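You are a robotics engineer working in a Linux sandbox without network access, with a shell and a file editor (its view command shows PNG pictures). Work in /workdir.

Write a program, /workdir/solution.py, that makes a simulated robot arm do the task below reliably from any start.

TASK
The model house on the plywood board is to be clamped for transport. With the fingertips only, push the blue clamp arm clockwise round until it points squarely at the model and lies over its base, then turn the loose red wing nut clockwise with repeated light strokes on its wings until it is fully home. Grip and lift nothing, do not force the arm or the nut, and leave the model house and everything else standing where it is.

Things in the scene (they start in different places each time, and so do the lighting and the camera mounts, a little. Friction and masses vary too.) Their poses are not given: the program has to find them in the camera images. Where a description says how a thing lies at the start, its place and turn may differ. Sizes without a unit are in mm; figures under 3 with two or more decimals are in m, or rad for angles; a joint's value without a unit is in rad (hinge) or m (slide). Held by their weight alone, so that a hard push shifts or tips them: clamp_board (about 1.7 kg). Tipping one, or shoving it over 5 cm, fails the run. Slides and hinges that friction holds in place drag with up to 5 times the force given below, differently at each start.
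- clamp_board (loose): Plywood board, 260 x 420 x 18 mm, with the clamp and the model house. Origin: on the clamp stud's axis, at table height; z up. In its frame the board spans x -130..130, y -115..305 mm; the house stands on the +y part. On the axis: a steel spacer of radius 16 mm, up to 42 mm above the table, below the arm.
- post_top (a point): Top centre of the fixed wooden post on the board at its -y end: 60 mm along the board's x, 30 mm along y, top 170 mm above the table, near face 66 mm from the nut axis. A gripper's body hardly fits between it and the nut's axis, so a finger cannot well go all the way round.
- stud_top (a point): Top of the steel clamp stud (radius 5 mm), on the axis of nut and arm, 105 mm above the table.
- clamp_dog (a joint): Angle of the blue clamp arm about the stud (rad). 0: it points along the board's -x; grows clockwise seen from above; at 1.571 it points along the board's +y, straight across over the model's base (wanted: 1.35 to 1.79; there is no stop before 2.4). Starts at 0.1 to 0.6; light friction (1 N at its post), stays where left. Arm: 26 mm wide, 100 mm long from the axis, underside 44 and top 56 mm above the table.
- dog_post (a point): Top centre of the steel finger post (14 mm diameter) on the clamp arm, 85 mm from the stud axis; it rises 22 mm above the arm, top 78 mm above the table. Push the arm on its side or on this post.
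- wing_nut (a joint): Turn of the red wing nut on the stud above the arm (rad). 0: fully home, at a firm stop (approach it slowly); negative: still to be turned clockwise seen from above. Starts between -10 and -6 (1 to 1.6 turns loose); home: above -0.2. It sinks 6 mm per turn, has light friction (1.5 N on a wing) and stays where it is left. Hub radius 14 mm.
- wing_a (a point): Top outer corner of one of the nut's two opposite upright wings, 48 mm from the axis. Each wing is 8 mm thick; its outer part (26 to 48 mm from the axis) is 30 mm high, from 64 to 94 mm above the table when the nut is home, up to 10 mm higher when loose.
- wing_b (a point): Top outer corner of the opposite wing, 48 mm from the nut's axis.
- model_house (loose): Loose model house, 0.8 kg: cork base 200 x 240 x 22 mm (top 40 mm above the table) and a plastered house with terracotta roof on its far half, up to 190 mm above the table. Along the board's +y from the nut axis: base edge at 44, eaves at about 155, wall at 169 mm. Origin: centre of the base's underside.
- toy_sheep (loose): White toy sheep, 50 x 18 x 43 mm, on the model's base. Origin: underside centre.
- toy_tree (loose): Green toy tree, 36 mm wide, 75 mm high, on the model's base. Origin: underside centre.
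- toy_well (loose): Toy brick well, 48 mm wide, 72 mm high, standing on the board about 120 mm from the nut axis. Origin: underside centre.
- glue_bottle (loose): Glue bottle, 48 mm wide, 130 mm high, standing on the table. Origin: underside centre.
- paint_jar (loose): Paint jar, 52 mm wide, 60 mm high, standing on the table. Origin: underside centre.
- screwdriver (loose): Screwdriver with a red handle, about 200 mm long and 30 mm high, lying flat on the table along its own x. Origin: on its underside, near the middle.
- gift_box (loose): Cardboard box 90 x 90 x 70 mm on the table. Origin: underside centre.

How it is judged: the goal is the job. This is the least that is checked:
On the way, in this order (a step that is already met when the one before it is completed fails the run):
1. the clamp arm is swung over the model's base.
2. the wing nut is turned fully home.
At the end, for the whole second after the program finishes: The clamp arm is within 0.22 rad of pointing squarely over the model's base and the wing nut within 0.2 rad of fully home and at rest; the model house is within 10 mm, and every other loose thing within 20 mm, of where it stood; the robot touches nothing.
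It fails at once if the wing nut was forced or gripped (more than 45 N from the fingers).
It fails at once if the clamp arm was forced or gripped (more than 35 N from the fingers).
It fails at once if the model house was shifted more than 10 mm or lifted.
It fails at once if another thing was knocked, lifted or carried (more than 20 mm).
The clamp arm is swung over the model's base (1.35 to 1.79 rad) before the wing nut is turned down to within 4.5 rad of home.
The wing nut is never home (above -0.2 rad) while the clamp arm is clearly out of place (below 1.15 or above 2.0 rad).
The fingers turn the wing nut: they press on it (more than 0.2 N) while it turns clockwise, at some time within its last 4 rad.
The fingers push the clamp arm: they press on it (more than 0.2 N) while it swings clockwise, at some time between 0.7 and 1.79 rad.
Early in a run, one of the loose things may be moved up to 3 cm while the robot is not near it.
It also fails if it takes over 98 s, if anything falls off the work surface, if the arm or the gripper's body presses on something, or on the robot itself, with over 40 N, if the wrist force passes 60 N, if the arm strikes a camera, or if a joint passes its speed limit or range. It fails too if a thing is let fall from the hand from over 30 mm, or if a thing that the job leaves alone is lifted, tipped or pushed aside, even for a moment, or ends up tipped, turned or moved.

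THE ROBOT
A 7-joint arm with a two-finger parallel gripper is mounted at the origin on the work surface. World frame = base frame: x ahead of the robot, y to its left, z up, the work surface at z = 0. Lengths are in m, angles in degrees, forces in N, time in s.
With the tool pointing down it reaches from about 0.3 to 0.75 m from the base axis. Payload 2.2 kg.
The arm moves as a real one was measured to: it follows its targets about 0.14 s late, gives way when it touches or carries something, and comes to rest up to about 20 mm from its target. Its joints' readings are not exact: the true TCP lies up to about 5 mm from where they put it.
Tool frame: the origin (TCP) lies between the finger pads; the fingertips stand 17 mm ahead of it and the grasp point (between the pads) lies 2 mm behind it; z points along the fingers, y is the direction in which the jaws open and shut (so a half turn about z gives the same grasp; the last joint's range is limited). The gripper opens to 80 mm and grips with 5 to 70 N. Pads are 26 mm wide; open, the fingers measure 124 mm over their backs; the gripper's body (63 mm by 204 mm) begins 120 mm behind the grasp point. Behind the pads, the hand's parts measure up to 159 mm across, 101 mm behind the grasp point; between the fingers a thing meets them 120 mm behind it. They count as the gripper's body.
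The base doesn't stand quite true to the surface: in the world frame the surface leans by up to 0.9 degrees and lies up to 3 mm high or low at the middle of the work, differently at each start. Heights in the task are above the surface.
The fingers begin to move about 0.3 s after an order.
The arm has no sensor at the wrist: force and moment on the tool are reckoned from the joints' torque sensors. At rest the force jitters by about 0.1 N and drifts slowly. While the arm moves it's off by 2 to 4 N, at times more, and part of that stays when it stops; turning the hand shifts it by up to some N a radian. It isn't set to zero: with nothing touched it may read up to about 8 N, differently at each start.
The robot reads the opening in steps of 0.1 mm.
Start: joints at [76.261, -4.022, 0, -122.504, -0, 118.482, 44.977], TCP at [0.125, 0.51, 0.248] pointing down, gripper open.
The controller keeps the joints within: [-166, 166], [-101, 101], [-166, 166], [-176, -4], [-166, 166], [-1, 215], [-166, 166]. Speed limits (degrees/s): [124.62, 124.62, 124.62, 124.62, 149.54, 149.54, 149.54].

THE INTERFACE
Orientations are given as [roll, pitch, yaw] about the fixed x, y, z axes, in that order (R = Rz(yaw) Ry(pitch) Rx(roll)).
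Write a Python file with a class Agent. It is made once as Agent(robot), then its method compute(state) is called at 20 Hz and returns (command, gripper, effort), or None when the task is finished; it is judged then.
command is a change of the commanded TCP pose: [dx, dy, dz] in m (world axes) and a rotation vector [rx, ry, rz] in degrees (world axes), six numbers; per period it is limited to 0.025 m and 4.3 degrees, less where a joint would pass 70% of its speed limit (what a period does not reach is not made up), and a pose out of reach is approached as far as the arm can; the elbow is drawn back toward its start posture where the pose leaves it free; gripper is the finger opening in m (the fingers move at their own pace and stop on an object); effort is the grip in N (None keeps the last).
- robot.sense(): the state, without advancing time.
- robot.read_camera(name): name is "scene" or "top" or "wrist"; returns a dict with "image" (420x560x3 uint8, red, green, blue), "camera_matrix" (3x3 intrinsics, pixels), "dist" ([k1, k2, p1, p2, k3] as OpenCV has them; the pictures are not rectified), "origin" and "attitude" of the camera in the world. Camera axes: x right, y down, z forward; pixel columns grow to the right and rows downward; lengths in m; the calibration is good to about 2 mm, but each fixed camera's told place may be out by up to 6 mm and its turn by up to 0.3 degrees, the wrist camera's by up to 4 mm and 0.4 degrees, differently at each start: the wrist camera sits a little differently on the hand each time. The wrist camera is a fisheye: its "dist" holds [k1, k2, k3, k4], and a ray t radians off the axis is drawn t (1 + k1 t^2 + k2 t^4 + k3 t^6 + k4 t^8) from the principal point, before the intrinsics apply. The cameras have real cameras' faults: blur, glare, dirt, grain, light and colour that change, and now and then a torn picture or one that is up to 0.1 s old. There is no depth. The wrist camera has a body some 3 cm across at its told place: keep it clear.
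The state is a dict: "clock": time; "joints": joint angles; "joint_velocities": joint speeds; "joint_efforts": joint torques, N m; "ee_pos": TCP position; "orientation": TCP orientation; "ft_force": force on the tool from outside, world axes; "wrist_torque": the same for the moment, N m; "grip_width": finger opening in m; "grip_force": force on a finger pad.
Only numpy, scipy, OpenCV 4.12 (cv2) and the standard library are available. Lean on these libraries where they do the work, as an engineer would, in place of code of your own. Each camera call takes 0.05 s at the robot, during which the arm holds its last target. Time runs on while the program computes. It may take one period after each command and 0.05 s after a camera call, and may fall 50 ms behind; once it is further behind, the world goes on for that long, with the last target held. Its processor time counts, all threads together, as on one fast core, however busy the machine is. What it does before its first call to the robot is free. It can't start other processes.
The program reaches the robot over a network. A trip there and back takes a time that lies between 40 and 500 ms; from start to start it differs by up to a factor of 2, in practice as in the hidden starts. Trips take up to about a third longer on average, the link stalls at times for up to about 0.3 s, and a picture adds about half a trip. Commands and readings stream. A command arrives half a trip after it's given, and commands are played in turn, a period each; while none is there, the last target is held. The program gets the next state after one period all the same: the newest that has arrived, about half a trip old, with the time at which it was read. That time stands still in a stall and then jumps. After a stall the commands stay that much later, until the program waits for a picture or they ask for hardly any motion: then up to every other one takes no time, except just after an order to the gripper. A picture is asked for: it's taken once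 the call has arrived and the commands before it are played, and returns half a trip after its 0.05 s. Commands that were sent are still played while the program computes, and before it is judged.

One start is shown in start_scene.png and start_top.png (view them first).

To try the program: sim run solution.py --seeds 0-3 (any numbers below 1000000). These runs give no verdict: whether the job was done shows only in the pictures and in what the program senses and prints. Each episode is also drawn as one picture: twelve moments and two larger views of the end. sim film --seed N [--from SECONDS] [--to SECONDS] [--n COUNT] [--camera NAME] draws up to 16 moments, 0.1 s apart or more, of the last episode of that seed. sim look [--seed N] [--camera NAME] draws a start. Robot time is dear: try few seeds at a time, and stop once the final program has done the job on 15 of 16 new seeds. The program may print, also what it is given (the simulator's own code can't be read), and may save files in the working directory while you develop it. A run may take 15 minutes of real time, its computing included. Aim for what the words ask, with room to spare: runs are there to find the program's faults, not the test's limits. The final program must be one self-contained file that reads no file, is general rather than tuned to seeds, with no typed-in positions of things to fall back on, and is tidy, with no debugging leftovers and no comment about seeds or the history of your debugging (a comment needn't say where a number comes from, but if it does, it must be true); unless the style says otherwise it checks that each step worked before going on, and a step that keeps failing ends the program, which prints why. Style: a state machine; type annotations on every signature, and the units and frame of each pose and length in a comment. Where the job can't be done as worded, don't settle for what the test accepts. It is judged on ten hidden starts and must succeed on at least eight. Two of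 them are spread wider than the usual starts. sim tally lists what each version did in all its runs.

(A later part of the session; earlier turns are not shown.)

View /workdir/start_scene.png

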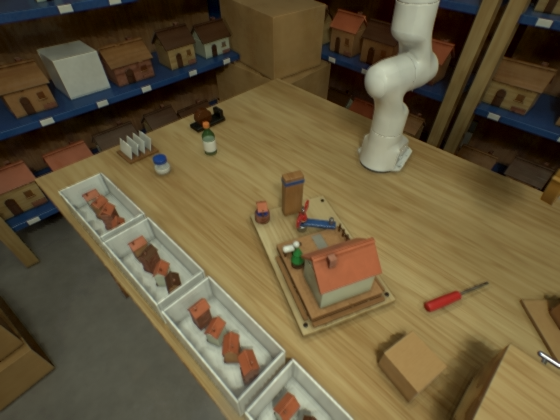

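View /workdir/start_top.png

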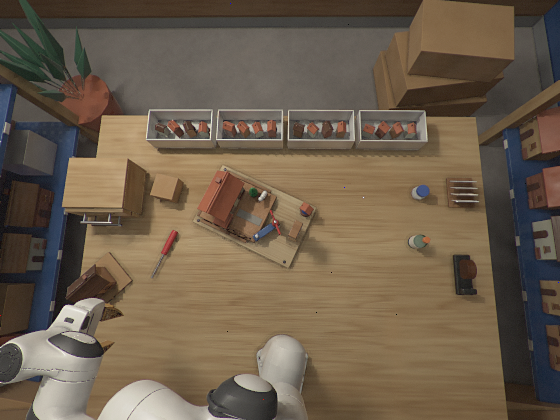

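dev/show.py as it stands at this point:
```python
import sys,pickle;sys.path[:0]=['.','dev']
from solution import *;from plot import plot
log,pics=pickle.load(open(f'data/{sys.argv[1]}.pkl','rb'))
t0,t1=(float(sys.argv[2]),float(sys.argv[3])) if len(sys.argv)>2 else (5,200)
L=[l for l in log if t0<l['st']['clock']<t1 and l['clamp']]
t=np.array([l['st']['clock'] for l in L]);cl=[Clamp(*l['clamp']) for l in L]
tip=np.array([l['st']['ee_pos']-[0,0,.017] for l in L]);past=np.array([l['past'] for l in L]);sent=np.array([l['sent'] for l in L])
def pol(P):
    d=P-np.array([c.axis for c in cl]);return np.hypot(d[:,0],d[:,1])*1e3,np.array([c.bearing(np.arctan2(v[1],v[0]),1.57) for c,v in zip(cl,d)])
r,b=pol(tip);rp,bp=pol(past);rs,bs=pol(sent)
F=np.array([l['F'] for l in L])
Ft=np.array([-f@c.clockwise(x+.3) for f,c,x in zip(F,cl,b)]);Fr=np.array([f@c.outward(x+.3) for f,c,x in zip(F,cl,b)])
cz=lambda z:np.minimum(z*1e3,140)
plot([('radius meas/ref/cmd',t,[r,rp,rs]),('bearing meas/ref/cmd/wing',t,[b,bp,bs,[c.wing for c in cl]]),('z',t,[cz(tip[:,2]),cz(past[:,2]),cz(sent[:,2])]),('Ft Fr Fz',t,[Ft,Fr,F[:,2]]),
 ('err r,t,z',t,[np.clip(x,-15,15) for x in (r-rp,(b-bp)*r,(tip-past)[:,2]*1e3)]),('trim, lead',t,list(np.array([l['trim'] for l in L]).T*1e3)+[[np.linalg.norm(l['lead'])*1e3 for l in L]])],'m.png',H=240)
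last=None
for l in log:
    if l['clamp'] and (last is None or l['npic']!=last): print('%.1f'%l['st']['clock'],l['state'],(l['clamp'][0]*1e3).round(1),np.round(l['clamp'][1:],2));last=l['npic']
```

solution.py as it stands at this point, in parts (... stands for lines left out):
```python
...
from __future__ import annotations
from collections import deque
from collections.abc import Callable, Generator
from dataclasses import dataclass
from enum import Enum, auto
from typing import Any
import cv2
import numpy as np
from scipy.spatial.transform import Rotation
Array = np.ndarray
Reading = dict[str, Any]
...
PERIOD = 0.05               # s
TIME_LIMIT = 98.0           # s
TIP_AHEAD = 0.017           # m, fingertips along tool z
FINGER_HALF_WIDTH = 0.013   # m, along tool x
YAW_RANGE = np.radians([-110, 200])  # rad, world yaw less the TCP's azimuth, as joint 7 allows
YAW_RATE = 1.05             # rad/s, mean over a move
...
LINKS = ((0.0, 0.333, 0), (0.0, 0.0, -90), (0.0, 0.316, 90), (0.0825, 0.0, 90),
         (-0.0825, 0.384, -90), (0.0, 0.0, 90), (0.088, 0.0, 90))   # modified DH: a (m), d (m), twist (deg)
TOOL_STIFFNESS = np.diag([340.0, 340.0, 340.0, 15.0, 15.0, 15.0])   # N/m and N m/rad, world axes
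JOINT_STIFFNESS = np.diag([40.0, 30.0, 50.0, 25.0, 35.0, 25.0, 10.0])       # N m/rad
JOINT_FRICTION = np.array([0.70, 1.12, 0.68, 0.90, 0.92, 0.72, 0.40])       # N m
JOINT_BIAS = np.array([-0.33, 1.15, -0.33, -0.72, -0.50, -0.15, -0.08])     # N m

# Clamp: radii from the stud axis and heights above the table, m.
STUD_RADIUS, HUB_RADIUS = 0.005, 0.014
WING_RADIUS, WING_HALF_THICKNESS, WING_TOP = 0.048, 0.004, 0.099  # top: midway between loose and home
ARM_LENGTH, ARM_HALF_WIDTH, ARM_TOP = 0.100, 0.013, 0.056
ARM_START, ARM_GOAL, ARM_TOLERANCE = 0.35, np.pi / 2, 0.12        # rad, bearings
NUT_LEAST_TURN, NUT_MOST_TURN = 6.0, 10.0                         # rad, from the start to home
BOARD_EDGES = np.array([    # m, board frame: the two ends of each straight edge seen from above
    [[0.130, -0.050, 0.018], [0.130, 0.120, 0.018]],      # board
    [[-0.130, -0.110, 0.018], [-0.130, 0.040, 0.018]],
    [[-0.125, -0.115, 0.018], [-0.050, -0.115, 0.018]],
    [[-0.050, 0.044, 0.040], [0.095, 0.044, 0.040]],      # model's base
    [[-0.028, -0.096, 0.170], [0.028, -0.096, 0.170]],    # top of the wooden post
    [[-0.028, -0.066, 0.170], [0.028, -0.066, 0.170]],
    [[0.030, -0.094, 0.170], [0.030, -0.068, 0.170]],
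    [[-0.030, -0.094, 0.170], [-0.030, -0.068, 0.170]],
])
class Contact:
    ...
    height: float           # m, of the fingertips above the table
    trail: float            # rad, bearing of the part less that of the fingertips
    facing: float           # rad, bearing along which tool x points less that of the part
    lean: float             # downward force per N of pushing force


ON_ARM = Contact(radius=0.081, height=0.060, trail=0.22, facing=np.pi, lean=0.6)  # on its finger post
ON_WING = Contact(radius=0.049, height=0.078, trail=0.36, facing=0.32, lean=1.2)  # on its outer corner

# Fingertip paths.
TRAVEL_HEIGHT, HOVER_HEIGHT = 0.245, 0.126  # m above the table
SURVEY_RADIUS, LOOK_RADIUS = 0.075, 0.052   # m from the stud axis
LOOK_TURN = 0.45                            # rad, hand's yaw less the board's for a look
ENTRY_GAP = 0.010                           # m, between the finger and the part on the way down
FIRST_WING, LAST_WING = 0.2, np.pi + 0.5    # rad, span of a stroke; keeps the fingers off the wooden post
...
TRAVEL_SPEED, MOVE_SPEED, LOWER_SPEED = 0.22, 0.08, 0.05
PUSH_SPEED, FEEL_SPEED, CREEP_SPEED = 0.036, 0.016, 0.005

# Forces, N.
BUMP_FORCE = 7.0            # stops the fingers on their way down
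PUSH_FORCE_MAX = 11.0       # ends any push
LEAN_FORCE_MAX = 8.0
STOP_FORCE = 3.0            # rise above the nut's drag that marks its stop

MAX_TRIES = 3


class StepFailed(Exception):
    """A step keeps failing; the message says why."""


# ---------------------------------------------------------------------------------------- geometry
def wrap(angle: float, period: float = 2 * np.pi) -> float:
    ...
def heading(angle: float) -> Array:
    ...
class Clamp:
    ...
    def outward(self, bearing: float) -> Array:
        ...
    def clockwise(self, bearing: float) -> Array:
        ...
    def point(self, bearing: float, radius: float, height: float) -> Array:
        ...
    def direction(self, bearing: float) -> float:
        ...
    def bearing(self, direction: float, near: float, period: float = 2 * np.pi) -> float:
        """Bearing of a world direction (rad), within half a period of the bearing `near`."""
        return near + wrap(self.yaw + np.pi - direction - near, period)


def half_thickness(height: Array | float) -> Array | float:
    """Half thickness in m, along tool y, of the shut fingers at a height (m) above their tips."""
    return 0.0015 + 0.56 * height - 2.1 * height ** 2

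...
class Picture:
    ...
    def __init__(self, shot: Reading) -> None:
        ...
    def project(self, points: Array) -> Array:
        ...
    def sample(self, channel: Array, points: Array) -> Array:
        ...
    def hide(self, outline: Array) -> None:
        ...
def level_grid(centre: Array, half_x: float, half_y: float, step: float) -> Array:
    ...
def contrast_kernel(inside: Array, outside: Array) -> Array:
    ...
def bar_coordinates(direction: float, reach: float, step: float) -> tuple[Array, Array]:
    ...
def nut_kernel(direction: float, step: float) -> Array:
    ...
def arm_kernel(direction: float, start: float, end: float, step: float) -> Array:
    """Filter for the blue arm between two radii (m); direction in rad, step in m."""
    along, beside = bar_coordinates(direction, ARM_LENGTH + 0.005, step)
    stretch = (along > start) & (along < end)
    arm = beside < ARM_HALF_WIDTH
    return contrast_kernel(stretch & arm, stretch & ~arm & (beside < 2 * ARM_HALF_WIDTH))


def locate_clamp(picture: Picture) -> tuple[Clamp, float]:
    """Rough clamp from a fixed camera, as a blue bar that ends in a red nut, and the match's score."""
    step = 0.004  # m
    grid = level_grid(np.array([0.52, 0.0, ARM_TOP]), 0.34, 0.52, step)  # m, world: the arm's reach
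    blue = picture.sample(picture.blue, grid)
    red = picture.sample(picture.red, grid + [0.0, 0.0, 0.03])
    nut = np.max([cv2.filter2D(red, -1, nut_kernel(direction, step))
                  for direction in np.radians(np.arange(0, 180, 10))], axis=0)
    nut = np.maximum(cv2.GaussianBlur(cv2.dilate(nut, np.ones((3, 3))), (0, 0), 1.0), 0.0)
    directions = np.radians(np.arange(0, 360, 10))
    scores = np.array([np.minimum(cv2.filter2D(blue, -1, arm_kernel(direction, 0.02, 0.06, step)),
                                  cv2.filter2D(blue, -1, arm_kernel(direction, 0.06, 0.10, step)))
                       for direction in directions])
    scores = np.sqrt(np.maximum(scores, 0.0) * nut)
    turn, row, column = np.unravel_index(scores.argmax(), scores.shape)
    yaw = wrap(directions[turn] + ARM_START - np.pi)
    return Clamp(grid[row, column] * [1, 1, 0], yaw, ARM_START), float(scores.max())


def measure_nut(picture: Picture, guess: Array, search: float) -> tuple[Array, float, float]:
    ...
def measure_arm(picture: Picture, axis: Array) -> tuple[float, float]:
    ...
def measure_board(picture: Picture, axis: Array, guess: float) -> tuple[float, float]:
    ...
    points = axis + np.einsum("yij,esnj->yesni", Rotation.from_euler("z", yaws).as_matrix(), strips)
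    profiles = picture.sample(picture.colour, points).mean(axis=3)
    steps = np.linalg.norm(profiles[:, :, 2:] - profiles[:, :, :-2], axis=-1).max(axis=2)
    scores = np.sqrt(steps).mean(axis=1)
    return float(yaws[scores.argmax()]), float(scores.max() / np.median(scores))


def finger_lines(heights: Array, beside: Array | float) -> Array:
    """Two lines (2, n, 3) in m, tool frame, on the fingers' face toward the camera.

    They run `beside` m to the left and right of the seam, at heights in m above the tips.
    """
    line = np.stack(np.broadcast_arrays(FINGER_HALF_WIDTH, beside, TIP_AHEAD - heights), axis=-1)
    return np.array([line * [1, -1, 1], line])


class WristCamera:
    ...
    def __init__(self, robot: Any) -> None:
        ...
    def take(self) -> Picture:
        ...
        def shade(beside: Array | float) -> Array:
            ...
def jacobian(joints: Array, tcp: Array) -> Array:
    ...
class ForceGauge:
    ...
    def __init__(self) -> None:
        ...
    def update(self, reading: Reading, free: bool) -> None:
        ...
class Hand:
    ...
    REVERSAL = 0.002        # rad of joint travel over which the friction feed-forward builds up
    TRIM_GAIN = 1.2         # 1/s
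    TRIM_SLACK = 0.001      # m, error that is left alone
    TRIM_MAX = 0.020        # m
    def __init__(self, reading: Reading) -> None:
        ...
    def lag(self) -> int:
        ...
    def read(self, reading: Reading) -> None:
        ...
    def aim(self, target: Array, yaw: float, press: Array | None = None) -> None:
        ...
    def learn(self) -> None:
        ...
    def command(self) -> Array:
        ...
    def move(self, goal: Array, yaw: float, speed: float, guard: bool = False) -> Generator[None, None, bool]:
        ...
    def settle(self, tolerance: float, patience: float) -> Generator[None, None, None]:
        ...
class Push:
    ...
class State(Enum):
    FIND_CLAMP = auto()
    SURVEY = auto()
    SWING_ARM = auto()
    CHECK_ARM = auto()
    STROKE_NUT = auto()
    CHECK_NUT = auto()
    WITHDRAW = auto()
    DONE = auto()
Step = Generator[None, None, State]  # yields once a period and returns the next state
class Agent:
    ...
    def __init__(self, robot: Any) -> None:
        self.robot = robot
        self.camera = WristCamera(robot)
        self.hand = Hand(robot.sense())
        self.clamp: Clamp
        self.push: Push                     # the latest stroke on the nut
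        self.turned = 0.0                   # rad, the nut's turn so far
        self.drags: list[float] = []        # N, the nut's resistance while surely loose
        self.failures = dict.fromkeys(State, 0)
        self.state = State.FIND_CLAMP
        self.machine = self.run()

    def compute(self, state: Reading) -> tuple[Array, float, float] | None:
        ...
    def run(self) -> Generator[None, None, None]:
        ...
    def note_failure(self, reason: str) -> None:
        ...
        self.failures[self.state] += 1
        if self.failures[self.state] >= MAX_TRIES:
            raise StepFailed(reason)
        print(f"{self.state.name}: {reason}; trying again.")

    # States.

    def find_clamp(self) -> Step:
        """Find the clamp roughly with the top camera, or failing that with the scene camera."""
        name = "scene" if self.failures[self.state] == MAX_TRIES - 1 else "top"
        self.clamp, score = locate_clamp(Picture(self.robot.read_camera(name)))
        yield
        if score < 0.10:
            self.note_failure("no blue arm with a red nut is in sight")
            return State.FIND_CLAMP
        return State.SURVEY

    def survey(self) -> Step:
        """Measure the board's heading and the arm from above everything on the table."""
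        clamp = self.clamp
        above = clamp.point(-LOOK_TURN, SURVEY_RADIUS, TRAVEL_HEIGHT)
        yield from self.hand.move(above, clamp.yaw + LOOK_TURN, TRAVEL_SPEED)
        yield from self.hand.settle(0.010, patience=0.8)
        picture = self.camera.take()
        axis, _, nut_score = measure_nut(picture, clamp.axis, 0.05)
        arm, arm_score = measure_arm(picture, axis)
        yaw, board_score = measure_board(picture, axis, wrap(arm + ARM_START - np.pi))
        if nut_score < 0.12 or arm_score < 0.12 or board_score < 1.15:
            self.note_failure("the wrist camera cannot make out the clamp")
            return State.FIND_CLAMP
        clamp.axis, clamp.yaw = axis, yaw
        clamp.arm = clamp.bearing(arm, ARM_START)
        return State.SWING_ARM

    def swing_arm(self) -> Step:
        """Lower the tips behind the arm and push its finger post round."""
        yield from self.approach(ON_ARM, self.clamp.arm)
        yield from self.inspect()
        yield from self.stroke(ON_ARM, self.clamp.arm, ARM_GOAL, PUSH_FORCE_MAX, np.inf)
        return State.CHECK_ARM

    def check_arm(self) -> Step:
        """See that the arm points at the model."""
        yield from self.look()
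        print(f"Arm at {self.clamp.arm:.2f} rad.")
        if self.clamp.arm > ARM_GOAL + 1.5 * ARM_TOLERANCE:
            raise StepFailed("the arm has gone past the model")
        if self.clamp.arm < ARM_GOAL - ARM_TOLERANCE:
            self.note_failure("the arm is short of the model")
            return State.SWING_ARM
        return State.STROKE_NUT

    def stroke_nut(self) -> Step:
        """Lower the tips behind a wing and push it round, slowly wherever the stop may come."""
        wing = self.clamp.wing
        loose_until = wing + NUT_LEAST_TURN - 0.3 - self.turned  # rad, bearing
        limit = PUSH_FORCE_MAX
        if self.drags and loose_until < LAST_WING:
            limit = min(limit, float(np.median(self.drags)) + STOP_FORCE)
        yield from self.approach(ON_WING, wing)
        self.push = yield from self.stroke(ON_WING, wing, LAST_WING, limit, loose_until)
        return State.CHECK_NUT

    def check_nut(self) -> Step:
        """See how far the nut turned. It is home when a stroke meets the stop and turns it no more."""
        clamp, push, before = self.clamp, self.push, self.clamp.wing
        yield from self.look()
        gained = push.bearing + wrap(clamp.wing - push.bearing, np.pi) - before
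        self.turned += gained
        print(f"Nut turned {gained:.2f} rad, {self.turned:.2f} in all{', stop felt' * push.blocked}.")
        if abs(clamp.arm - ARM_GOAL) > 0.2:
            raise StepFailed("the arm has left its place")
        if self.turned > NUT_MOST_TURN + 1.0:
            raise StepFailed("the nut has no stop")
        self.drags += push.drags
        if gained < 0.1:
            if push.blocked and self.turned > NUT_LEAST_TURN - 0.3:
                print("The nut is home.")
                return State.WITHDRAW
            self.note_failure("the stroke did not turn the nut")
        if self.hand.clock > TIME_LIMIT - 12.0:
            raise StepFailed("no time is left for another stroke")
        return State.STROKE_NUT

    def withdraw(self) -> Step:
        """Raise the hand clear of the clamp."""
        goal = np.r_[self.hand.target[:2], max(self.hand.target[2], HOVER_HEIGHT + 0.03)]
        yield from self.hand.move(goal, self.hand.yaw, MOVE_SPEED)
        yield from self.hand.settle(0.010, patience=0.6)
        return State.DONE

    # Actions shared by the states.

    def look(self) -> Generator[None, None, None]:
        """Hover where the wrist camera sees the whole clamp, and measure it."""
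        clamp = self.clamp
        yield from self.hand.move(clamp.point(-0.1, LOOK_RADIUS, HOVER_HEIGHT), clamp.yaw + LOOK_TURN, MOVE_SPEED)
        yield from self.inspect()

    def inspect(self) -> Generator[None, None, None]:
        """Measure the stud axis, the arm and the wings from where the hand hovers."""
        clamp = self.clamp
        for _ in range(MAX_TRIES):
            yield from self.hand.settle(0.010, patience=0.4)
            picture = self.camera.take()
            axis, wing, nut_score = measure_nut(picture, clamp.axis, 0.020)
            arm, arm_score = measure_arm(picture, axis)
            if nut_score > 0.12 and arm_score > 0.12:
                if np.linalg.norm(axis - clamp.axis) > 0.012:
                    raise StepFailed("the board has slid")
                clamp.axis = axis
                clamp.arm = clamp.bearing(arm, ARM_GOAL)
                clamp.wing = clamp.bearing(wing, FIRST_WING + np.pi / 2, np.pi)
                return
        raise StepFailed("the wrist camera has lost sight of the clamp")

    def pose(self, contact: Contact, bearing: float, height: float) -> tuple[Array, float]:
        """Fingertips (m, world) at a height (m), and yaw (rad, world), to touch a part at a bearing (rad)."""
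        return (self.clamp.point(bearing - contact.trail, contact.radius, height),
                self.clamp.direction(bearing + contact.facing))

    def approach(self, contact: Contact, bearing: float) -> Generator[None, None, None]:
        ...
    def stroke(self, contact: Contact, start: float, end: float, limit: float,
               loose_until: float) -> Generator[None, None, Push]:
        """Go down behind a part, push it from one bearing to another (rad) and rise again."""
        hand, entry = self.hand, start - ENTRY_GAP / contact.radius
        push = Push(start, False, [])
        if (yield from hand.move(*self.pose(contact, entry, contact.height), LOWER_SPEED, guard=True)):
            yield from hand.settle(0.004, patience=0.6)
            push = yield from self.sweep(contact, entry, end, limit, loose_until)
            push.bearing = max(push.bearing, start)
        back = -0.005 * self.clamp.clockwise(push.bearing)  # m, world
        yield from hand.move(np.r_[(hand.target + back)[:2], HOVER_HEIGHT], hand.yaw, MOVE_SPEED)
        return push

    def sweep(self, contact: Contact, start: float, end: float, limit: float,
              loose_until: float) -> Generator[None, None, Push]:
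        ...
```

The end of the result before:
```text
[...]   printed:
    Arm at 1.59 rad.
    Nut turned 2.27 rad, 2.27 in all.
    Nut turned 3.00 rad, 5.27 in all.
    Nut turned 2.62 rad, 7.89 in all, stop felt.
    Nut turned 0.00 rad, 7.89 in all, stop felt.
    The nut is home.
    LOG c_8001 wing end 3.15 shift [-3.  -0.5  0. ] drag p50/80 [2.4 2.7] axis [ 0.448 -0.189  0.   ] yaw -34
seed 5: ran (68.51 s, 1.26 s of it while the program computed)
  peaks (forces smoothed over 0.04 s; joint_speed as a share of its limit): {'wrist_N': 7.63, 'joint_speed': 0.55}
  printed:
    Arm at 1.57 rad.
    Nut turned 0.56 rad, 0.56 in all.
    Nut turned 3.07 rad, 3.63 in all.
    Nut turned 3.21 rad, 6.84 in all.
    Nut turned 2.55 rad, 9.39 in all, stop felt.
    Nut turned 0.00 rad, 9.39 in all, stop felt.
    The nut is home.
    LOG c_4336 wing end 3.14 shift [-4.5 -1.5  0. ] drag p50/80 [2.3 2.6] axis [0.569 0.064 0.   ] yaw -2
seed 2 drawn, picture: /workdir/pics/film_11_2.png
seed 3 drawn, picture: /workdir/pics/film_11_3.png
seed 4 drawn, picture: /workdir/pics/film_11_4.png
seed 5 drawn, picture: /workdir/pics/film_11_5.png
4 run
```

```bash
cd /workdir; for n in c_4672 c_8001 c_4336 c_7916; do python3 dev/show.py $n; done
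```

View /workdir/m.png

View /workdir/pics/film_11_2.png

```text
0.0 FIND_CLAMP [ 444. -184.    0.] [-0.87  0.35  0.  ]
3.9 SWING_ARM [ 432. -184.    0.] [-0.89  0.39  0.  ]
6.1 SWING_ARM [ 432. -183.    0.] [-0.89  0.39  2.88]
14.3 STROKE_NUT [ 433. -183.    0.] [-0.89  1.54  2.88]
21.6 STROKE_NUT [ 434. -183.    0.] [-0.89  1.52  0.65]
32.9 STROKE_NUT [ 434. -183.    0.] [-0.89  1.54  0.44]
46.9 STROKE_NUT [ 434. -183.    0.] [-0.89  1.54  3.13]
54.8 WITHDRAW [ 434. -183.    0.] [-0.89  1.54  3.13]
0.0 FIND_CLAMP [ 448. -188.    0.] [-0.7   0.35  0.  ]
3.9 SWING_ARM [ 447. -189.    0.] [-0.59  0.43  0.  ]
6.3 SWING_ARM [ 448. -189.    0.] [-0.59  0.43  1.54]
14.6 STROKE_NUT [ 448. -189.    0.] [-0.59  1.59  1.54]
23.0 STROKE_NUT [ 448. -189.    0.] [-0.59  1.59  0.67]
33.4 STROKE_NUT [ 448. -189.    0.] [-0.59  1.58  0.53]
47.9 STROKE_NUT [ 448. -189.    0.] [-0.59  1.58  3.15]
55.4 WITHDRAW [ 448. -189.    0.] [-0.59  1.58  3.15]
0.0 FIND_CLAMP [568.  68.   0.] [0.   0.35 0.  ]
3.4 SWING_ARM [569.  63.   0.] [-0.03  0.26  0.  ]
5.7 SWING_ARM [570.  63.   0.] [-0.03  0.26  3.18]
14.6 STROKE_NUT [569.  64.   0.] [-0.03  1.57  3.18]
20.9 STROKE_NUT [569.  64.   0.] [-0.03  1.55  0.59]
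32.0 STROKE_NUT [569.  64.   0.] [-0.03  1.55  0.52]
44.1 STROKE_NUT [569.  64.   0.] [-0.03  1.55  0.59]
59.4 STROKE_NUT [569.  64.   0.] [-0.03  1.55  3.14]
66.1 WITHDRAW [569.  64.   0.] [-0.03  1.57  3.14]
0.0 FIND_CLAMP [ 596. -176.    0.] [0.18 0.35 0.  ]
4.4 SWING_ARM [ 593. -178.    0.] [0.28 0.45 0.  ]
6.6 SWING_ARM [ 594. -178.    0.] [0.28 0.45 2.3 ]
15.2 STROKE_NUT [ 594. -177.    0.] [0.28 1.57 2.3 ]
22.3 STROKE_NUT [ 594. -177.    0.] [0.28 1.57 0.55]
32.7 STROKE_NUT [ 594. -176.    0.] [0.28 1.57 0.48]
45.4 STROKE_NUT [ 593. -175.    0.] [0.28 1.57 3.14]
52.6 WITHDRAW [ 593. -175.    0.] [0.28 1.57 3.14]
```

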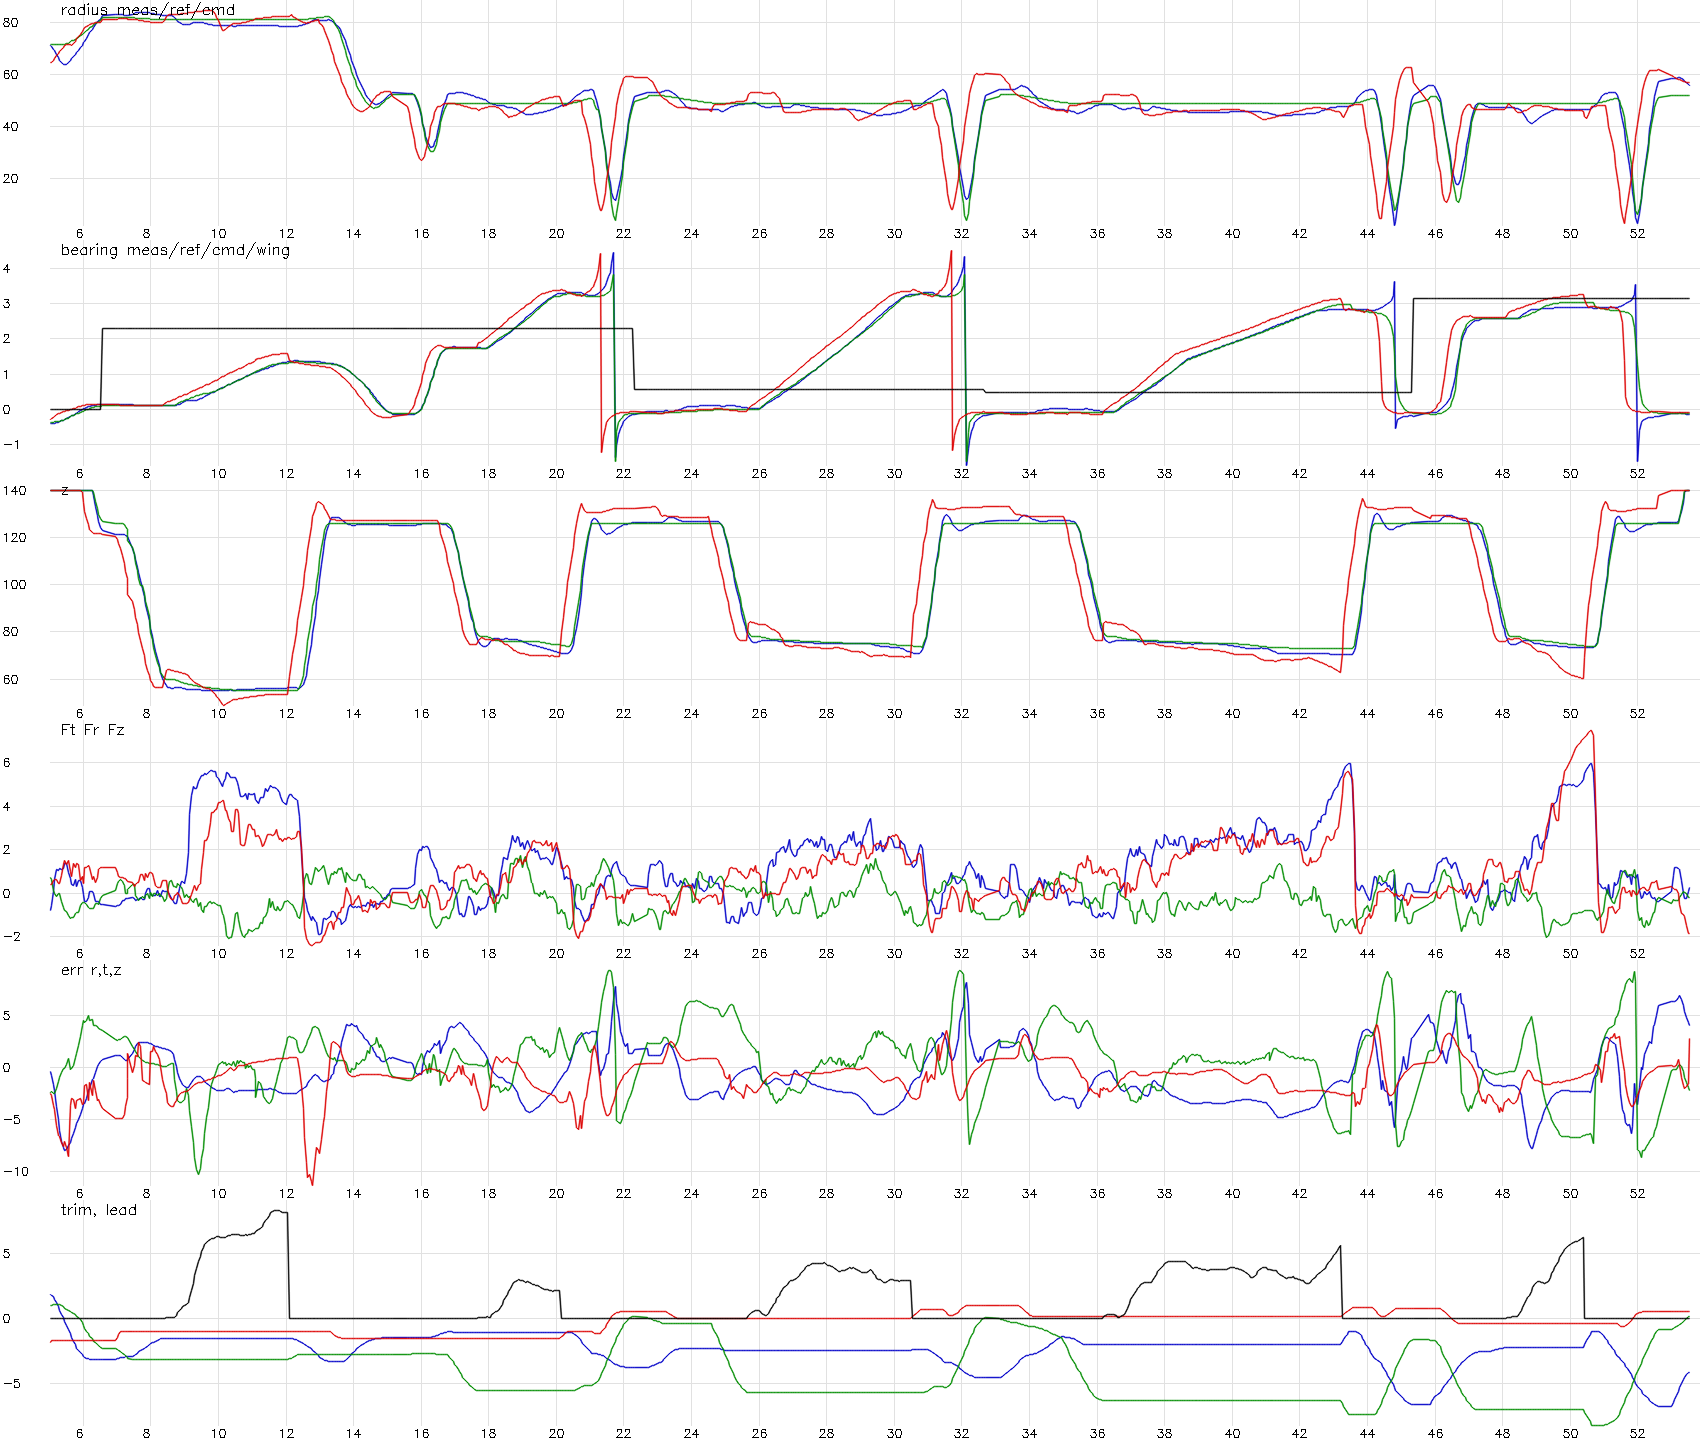

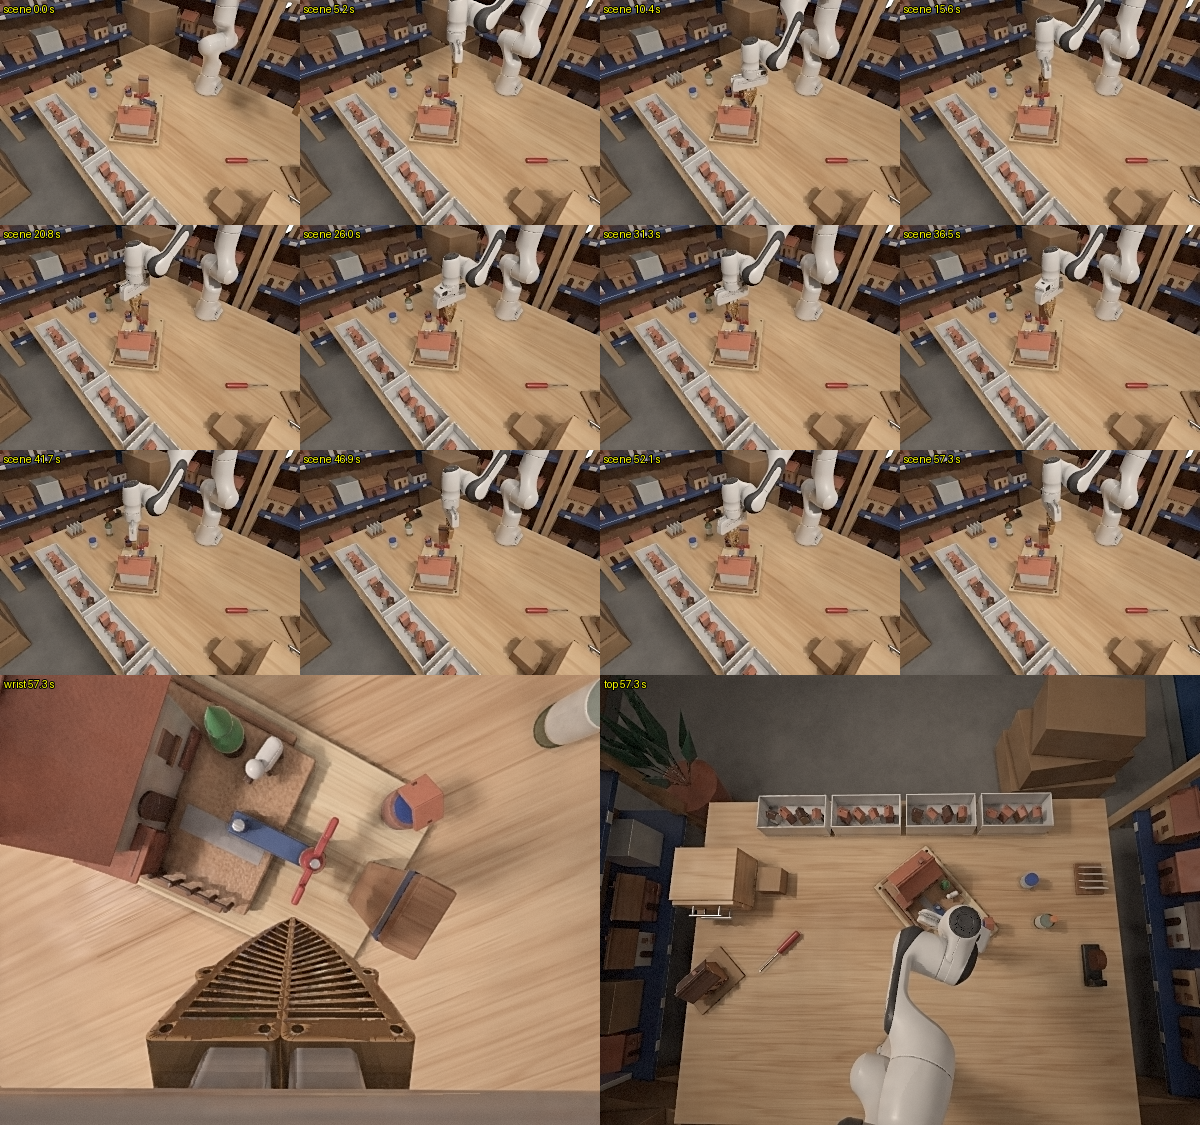

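```bash
cd /workdir; python3 - <<'E'
s=open('solution.py').read()
def rep(a,b,new):
    global s
    i=s.index(a);j=s.index(b,i) if b else len(s);s=s[:i]+new+s[j:]
def sub(a,b):
    global s
    assert a in s,a
    s=s.replace(a,b)
sub("ON_WING = Contact(radius=0.049, height=0.078, trail=0.36,","ON_WING = Contact(radius=0.052, height=0.078, trail=0.35,")
sub('''MAX_TRIES = 3
''','''# Checks.
MATCH_MIN = 0.10            # colour contrast below which the nut or the arm counts as not seen
EDGES_MIN = 1.3             # best edge score over the median, below which the board counts as not seen
SLIDE_MAX = 0.012           # m, shift of the stud that ends the job
MAX_PICTURES, MAX_TRIES = 5, 3
''')
sub('''        return near + wrap(self.yaw + np.pi - direction - near, period)
''','''        return near + wrap(self.yaw + np.pi - direction - near, period)

    def matches(self, other: Clamp) -> bool:
        """Whether two measurements agree."""
        turns = (self.yaw - other.yaw, self.arm - other.arm, wrap(self.wing - other.wing, np.pi))
        return bool(np.linalg.norm(self.axis - other.axis) < 0.003 and np.abs(turns).max() < 0.08)
''')
sub('''def finger_lines(''','''def measure_clamp(picture: Picture, guess: Clamp, search: float) -> Clamp | None:
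    """The clamp in a wrist picture, within `search` m of a guess; None if a part is not seen."""
    axis, wing, nut_score = measure_nut(picture, guess.axis, search)
    arm, arm_score = measure_arm(picture, axis)
    yaw, board_score = measure_board(picture, axis, guess.yaw)
    if min(nut_score, arm_score) < MATCH_MIN or board_score < EDGES_MIN:
        return None
    clamp = Clamp(axis, yaw, guess.arm)
    clamp.arm = clamp.bearing(arm, ARM_GOAL)
    clamp.wing = clamp.bearing(wing, FIRST_WING + np.pi / 2, np.pi)
    return clamp


def finger_lines(''')
rep("def locate_clamp","    step =",'''def locate_clamp(picture: Picture) -> Clamp | None:
    """Rough clamp from a fixed camera, as a blue bar that ends in a red nut; None if there is none."""
''')
sub("return Clamp(grid[row, column] * [1, 1, 0], yaw, ARM_START), float(scores.max())","return Clamp(grid[row, column] * [1, 1, 0], yaw, ARM_START) if scores.max() > MATCH_MIN else None")
sub('''        self.push: Push ''','''        self.first_axis: Array | None = None  # m, world: the stud axis before the first push
        self.push: Push ''')
rep("    def find_clamp","    def check_arm",'''    def find_clamp(self) -> Step:
        """Find the clamp roughly with the top camera, or failing that with the scene camera."""
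        failed = self.failures[State.FIND_CLAMP] + self.failures[State.SURVEY]
        found = locate_clamp(Picture(self.robot.read_camera("scene" if failed % 2 else "top")))
        yield
        if found is None:
            self.note_failure("no blue arm with a red nut is in sight")
            return State.FIND_CLAMP
        self.clamp = found
        return State.SURVEY

    def survey(self) -> Step:
        """Measure the clamp with the wrist camera from above everything on the table."""
        above = self.clamp.point(-LOOK_TURN, SURVEY_RADIUS, TRAVEL_HEIGHT)
        yield from self.hand.move(above, self.clamp.yaw + LOOK_TURN, TRAVEL_SPEED)
        if not (yield from self.measure(search=0.055)):
            self.note_failure("the wrist camera cannot make out the clamp")
            return State.FIND_CLAMP
        return State.SWING_ARM

    def swing_arm(self) -> Step:
        """Lower the tips behind the arm and push its finger post round."""
        if self.first_axis is None:
            yield from self.approach(ON_ARM, self.clamp.arm)
            if not (yield from self.measure(search=0.035)):
                self.note_failure("the clamp is not where it was seen")
                return State.SURVEY
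            self.first_axis = self.clamp.axis
        yield from self.stroke(ON_ARM, self.clamp.arm, ARM_GOAL, PUSH_FORCE_MAX, np.inf)
        return State.CHECK_ARM

''')
sub('''        yield from self.approach(ON_WING, wing)
''','')
rep("    def check_nut","    def withdraw",'''    def check_nut(self) -> Step:
        """See how far the nut turned. It is home when a stroke meets the stop and turns it no more."""
        push, before = self.push, self.clamp.wing
        yield from self.look()
        expected = max(push.bearing, before)  # rad, tells which wing is which
        gained = expected + wrap(self.clamp.wing - expected, np.pi) - before
        self.turned += gained
        self.drags += push.drags
        print(f"Nut turned {gained:.2f} rad, {self.turned:.2f} in all{', stop felt' if push.blocked else ''}.")
        if abs(self.clamp.arm - ARM_GOAL) > ARM_LIMIT:
            raise StepFailed("the arm has left its place")
        if self.turned > NUT_MOST_TURN + 1.0:
            raise StepFailed("the nut has no stop")
        if gained < 0.1:
            stopped_at_wing = push.blocked and abs(push.bearing - before) < 0.3
            if stopped_at_wing and self.turned > NUT_LEAST_TURN - 0.3:
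                print("The nut is home.")
                return State.WITHDRAW
            self.note_failure("the stroke did not turn the nut")
        if self.hand.clock > TIME_LIMIT - STROKE_TIME:
            raise StepFailed("no time is left for another stroke")
        return State.STROKE_NUT

''')
sub("ARM_START, ARM_GOAL, ARM_TOLERANCE = 0.35, np.pi / 2, 0.12        # rad, bearings","ARM_START, ARM_GOAL = 0.35, np.pi / 2                             # rad, bearings; the start is mid-range")
sub("SLIDE_MAX =","ARM_TOLERANCE = 0.12        # rad short of the goal at which the arm is pushed again\nARM_LIMIT = 0.20            # rad off the goal that ends the job\nSTROKE_TIME = 14.0          # s, needed for one more stroke\nSLIDE_MAX =")
sub("ARM_GOAL + 1.5 * ARM_TOLERANCE","ARM_GOAL + ARM_LIMIT")
rep("    def look(self)","    def pose(",'''    def look(self) -> Generator[None, None, None]:
        """Hover where the wrist camera sees the whole clamp, measure it and see that the board stayed."""
        above = self.clamp.point(-0.1, LOOK_RADIUS, HOVER_HEIGHT)
        yield from self.hand.move(above, self.clamp.yaw + LOOK_TURN, MOVE_SPEED)
        if not (yield from self.measure(search=0.020)):
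            raise StepFailed("the wrist camera has lost sight of the clamp")
        if np.linalg.norm(self.clamp.axis - self.first_axis) > SLIDE_MAX:
            raise StepFailed("the board has slid")

    def measure(self, search: float) -> Generator[None, None, bool]:
        """Update the clamp, sought within `search` m, once two wrist pictures agree; False if none do."""
        seen: list[Clamp] = []
        for _ in range(MAX_PICTURES):
            yield from self.hand.settle(0.010, patience=0.4)
            found = measure_clamp(self.camera.take(), self.clamp, search)
            if found is None:
                continue
            if any(found.matches(earlier) for earlier in seen):
                self.clamp = found
                return True
            seen.append(found)
        return False

''')
sub('''        push = Push(start, False, [])
''','''        push = Push(entry, False, [])
        yield from self.approach(contact, start)
''')
sub('''            push.bearing = max(push.bearing, start)
''','')
open('solution.py','w').write(s)
E
cat > dev/vtest2.py <<'E'
import sys,pickle,glob;sys.path.insert(0,'.')
from solution import *
class R:
    def read_camera(s,n): return s.c
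    def sense(s): return s.s
tiles=[]
for f in sorted(glob.glob('data/[%s]_*.pkl'%sys.argv[1])):
    log,pics=pickle.load(open(f,'rb'));cl=locate_clamp(Picture(pics[0][1]));r=R();w=WristCamera(r);print(f)
    for i,(n,c,s) in enumerate(pics[1:]):
        r.c,r.s=c,s;p=w.take();ax,wg,ns=measure_nut(p,cl.axis,.03);a,asx=measure_arm(p,ax);y,bs=measure_board(p,ax,cl.yaw);cl.yaw=y
        print('  ',w.shifts[w.evidence.argmax()][:2]*1e3,(ax[:2]*1e3).round(),'yaw %.3f scores %.2f %.2f %.2f'%(y,ns,asx,bs))
        if i in(0,1,len(pics)-2):
            im=c['image'].copy();Rz=Rotation.from_euler('z',y).as_matrix()
            def ln(P,col): cv2.polylines(im,[(p.project(P)*16).astype('i4')],False,col,1,cv2.LINE_AA,4)
            for e in BOARD_EDGES: ln(ax+np.linspace(e[0],e[1],10)@Rz.T,(0,255,0))
            ln(ax+[0,0,.099]+np.array([-.048,.048])[:,None]*heading(wg),(255,255,0));ln(ax+[0,0,.056]+np.array([0,.1])[:,None]*heading(a),(0,255,255))
            ln(np.array([ax+[0,0,.06]+.094*heading(t) for t in np.linspace(0,6.3,60)]),(255,0,255))
            T=Rotation.from_euler('xyz',s['orientation'],degrees=True).as_matrix();h=np.linspace(0,.08,10)
            for e in finger_lines(h,half_thickness(h)): ln(s['ee_pos']+e@T.T,(255,255,255))
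            tiles.append(im)
cv2.imwrite('m.png',np.vstack([np.hstack(tiles[i:i+3]) for i in range(0,min(12,len(tiles)),3)])[...,::-1])
E
python3 dev/vtest2.py c; for s in $(seq 20 43); do sim look --seed $s --camera top; done | tail -1
```

View /workdir/m.png

```text
data/c_4336.pkl
   [-4. -1.] [569.  63.] yaw -0.037 scores 0.67 0.82 2.31
   [-4. -1.] [570.  63.] yaw -0.037 scores 0.71 0.75 1.91
   [-4.5 -1.5] [569.  64.] yaw -0.012 scores 0.64 0.89 1.79
   [-5.  -1.5] [569.  64.] yaw -0.062 scores 0.64 0.90 1.77
   [-5.  -1.5] [569.  64.] yaw -0.012 scores 0.63 0.89 1.77
   [-5.  -1.5] [569.  64.] yaw -0.062 scores 0.60 0.90 1.77
   [-5.  -1.5] [569.  64.] yaw -0.012 scores 0.58 0.89 1.83
   [-4.5 -1.5] [569.  64.] yaw -0.012 scores 0.58 0.89 1.85
data/c_4672.pkl
   [ 2. -1.] [ 432. -184.] yaw -0.884 scores 0.47 0.70 2.29
   [ 2. -1.] [ 432. -183.] yaw -0.897 scores 0.47 0.71 2.09
   [ 1.5 -1. ] [ 433. -183.] yaw -0.897 scores 0.47 0.63 2.06
   [ 1.5 -1. ] [ 434. -183.] yaw -0.897 scores 0.46 0.63 2.00
   [ 2. -1.] [ 434. -183.] yaw -0.897 scores 0.46 0.63 2.02
   [ 2. -1.] [ 434. -183.] yaw -0.897 scores 0.46 0.63 2.08
   [ 1.5 -0.5] [ 434. -183.] yaw -0.897 scores 0.45 0.63 2.04
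data/c_7916.pkl
   [0. 0.] [ 593. -178.] yaw 0.275 scores 0.57 0.88 2.18
   [0. 0.] [ 594. -178.] yaw 0.288 scores 0.57 0.91 2.09
   [0. 0.] [ 594. -177.] yaw 0.288 scores 0.65 0.85 1.78
   [0. 0.] [ 594. -177.] yaw 0.300 scores 0.57 0.86 1.83
   [0. 0.] [ 594. -176.] yaw 0.300 scores 0.55 0.85 1.86
   [ 0. -1.] [ 593. -175.] yaw 0.313 scores 0.60 0.86 1.77
   [ 0.  -1.5] [ 593. -175.] yaw 0.300 scores 0.61 0.85 1.81
data/c_8001.pkl
   [-2.5 -0.5] [ 447. -189.] yaw -0.585 scores 0.53 0.91 2.02
   [-2.  0.] [ 448. -189.] yaw -0.597 scores 0.54 0.98 1.64
   [-2.5 -0.5] [ 448. -189.] yaw -0.560 scores 0.65 0.59 1.52
   [-2.5 -0.5] [ 448. -189.] yaw -0.585 scores 0.58 0.84 1.50
   [-3.  -0.5] [ 448. -189.] yaw -0.585 scores 0.57 0.84 1.52
   [-3.  -0.5] [ 448. -189.] yaw -0.585 scores 0.60 0.84 1.50
   [-3.  -0.5] [ 448. -189.] yaw -0.585 scores 0.61 0.84 1.43
picture: /workdir/pics/look_34.png
```

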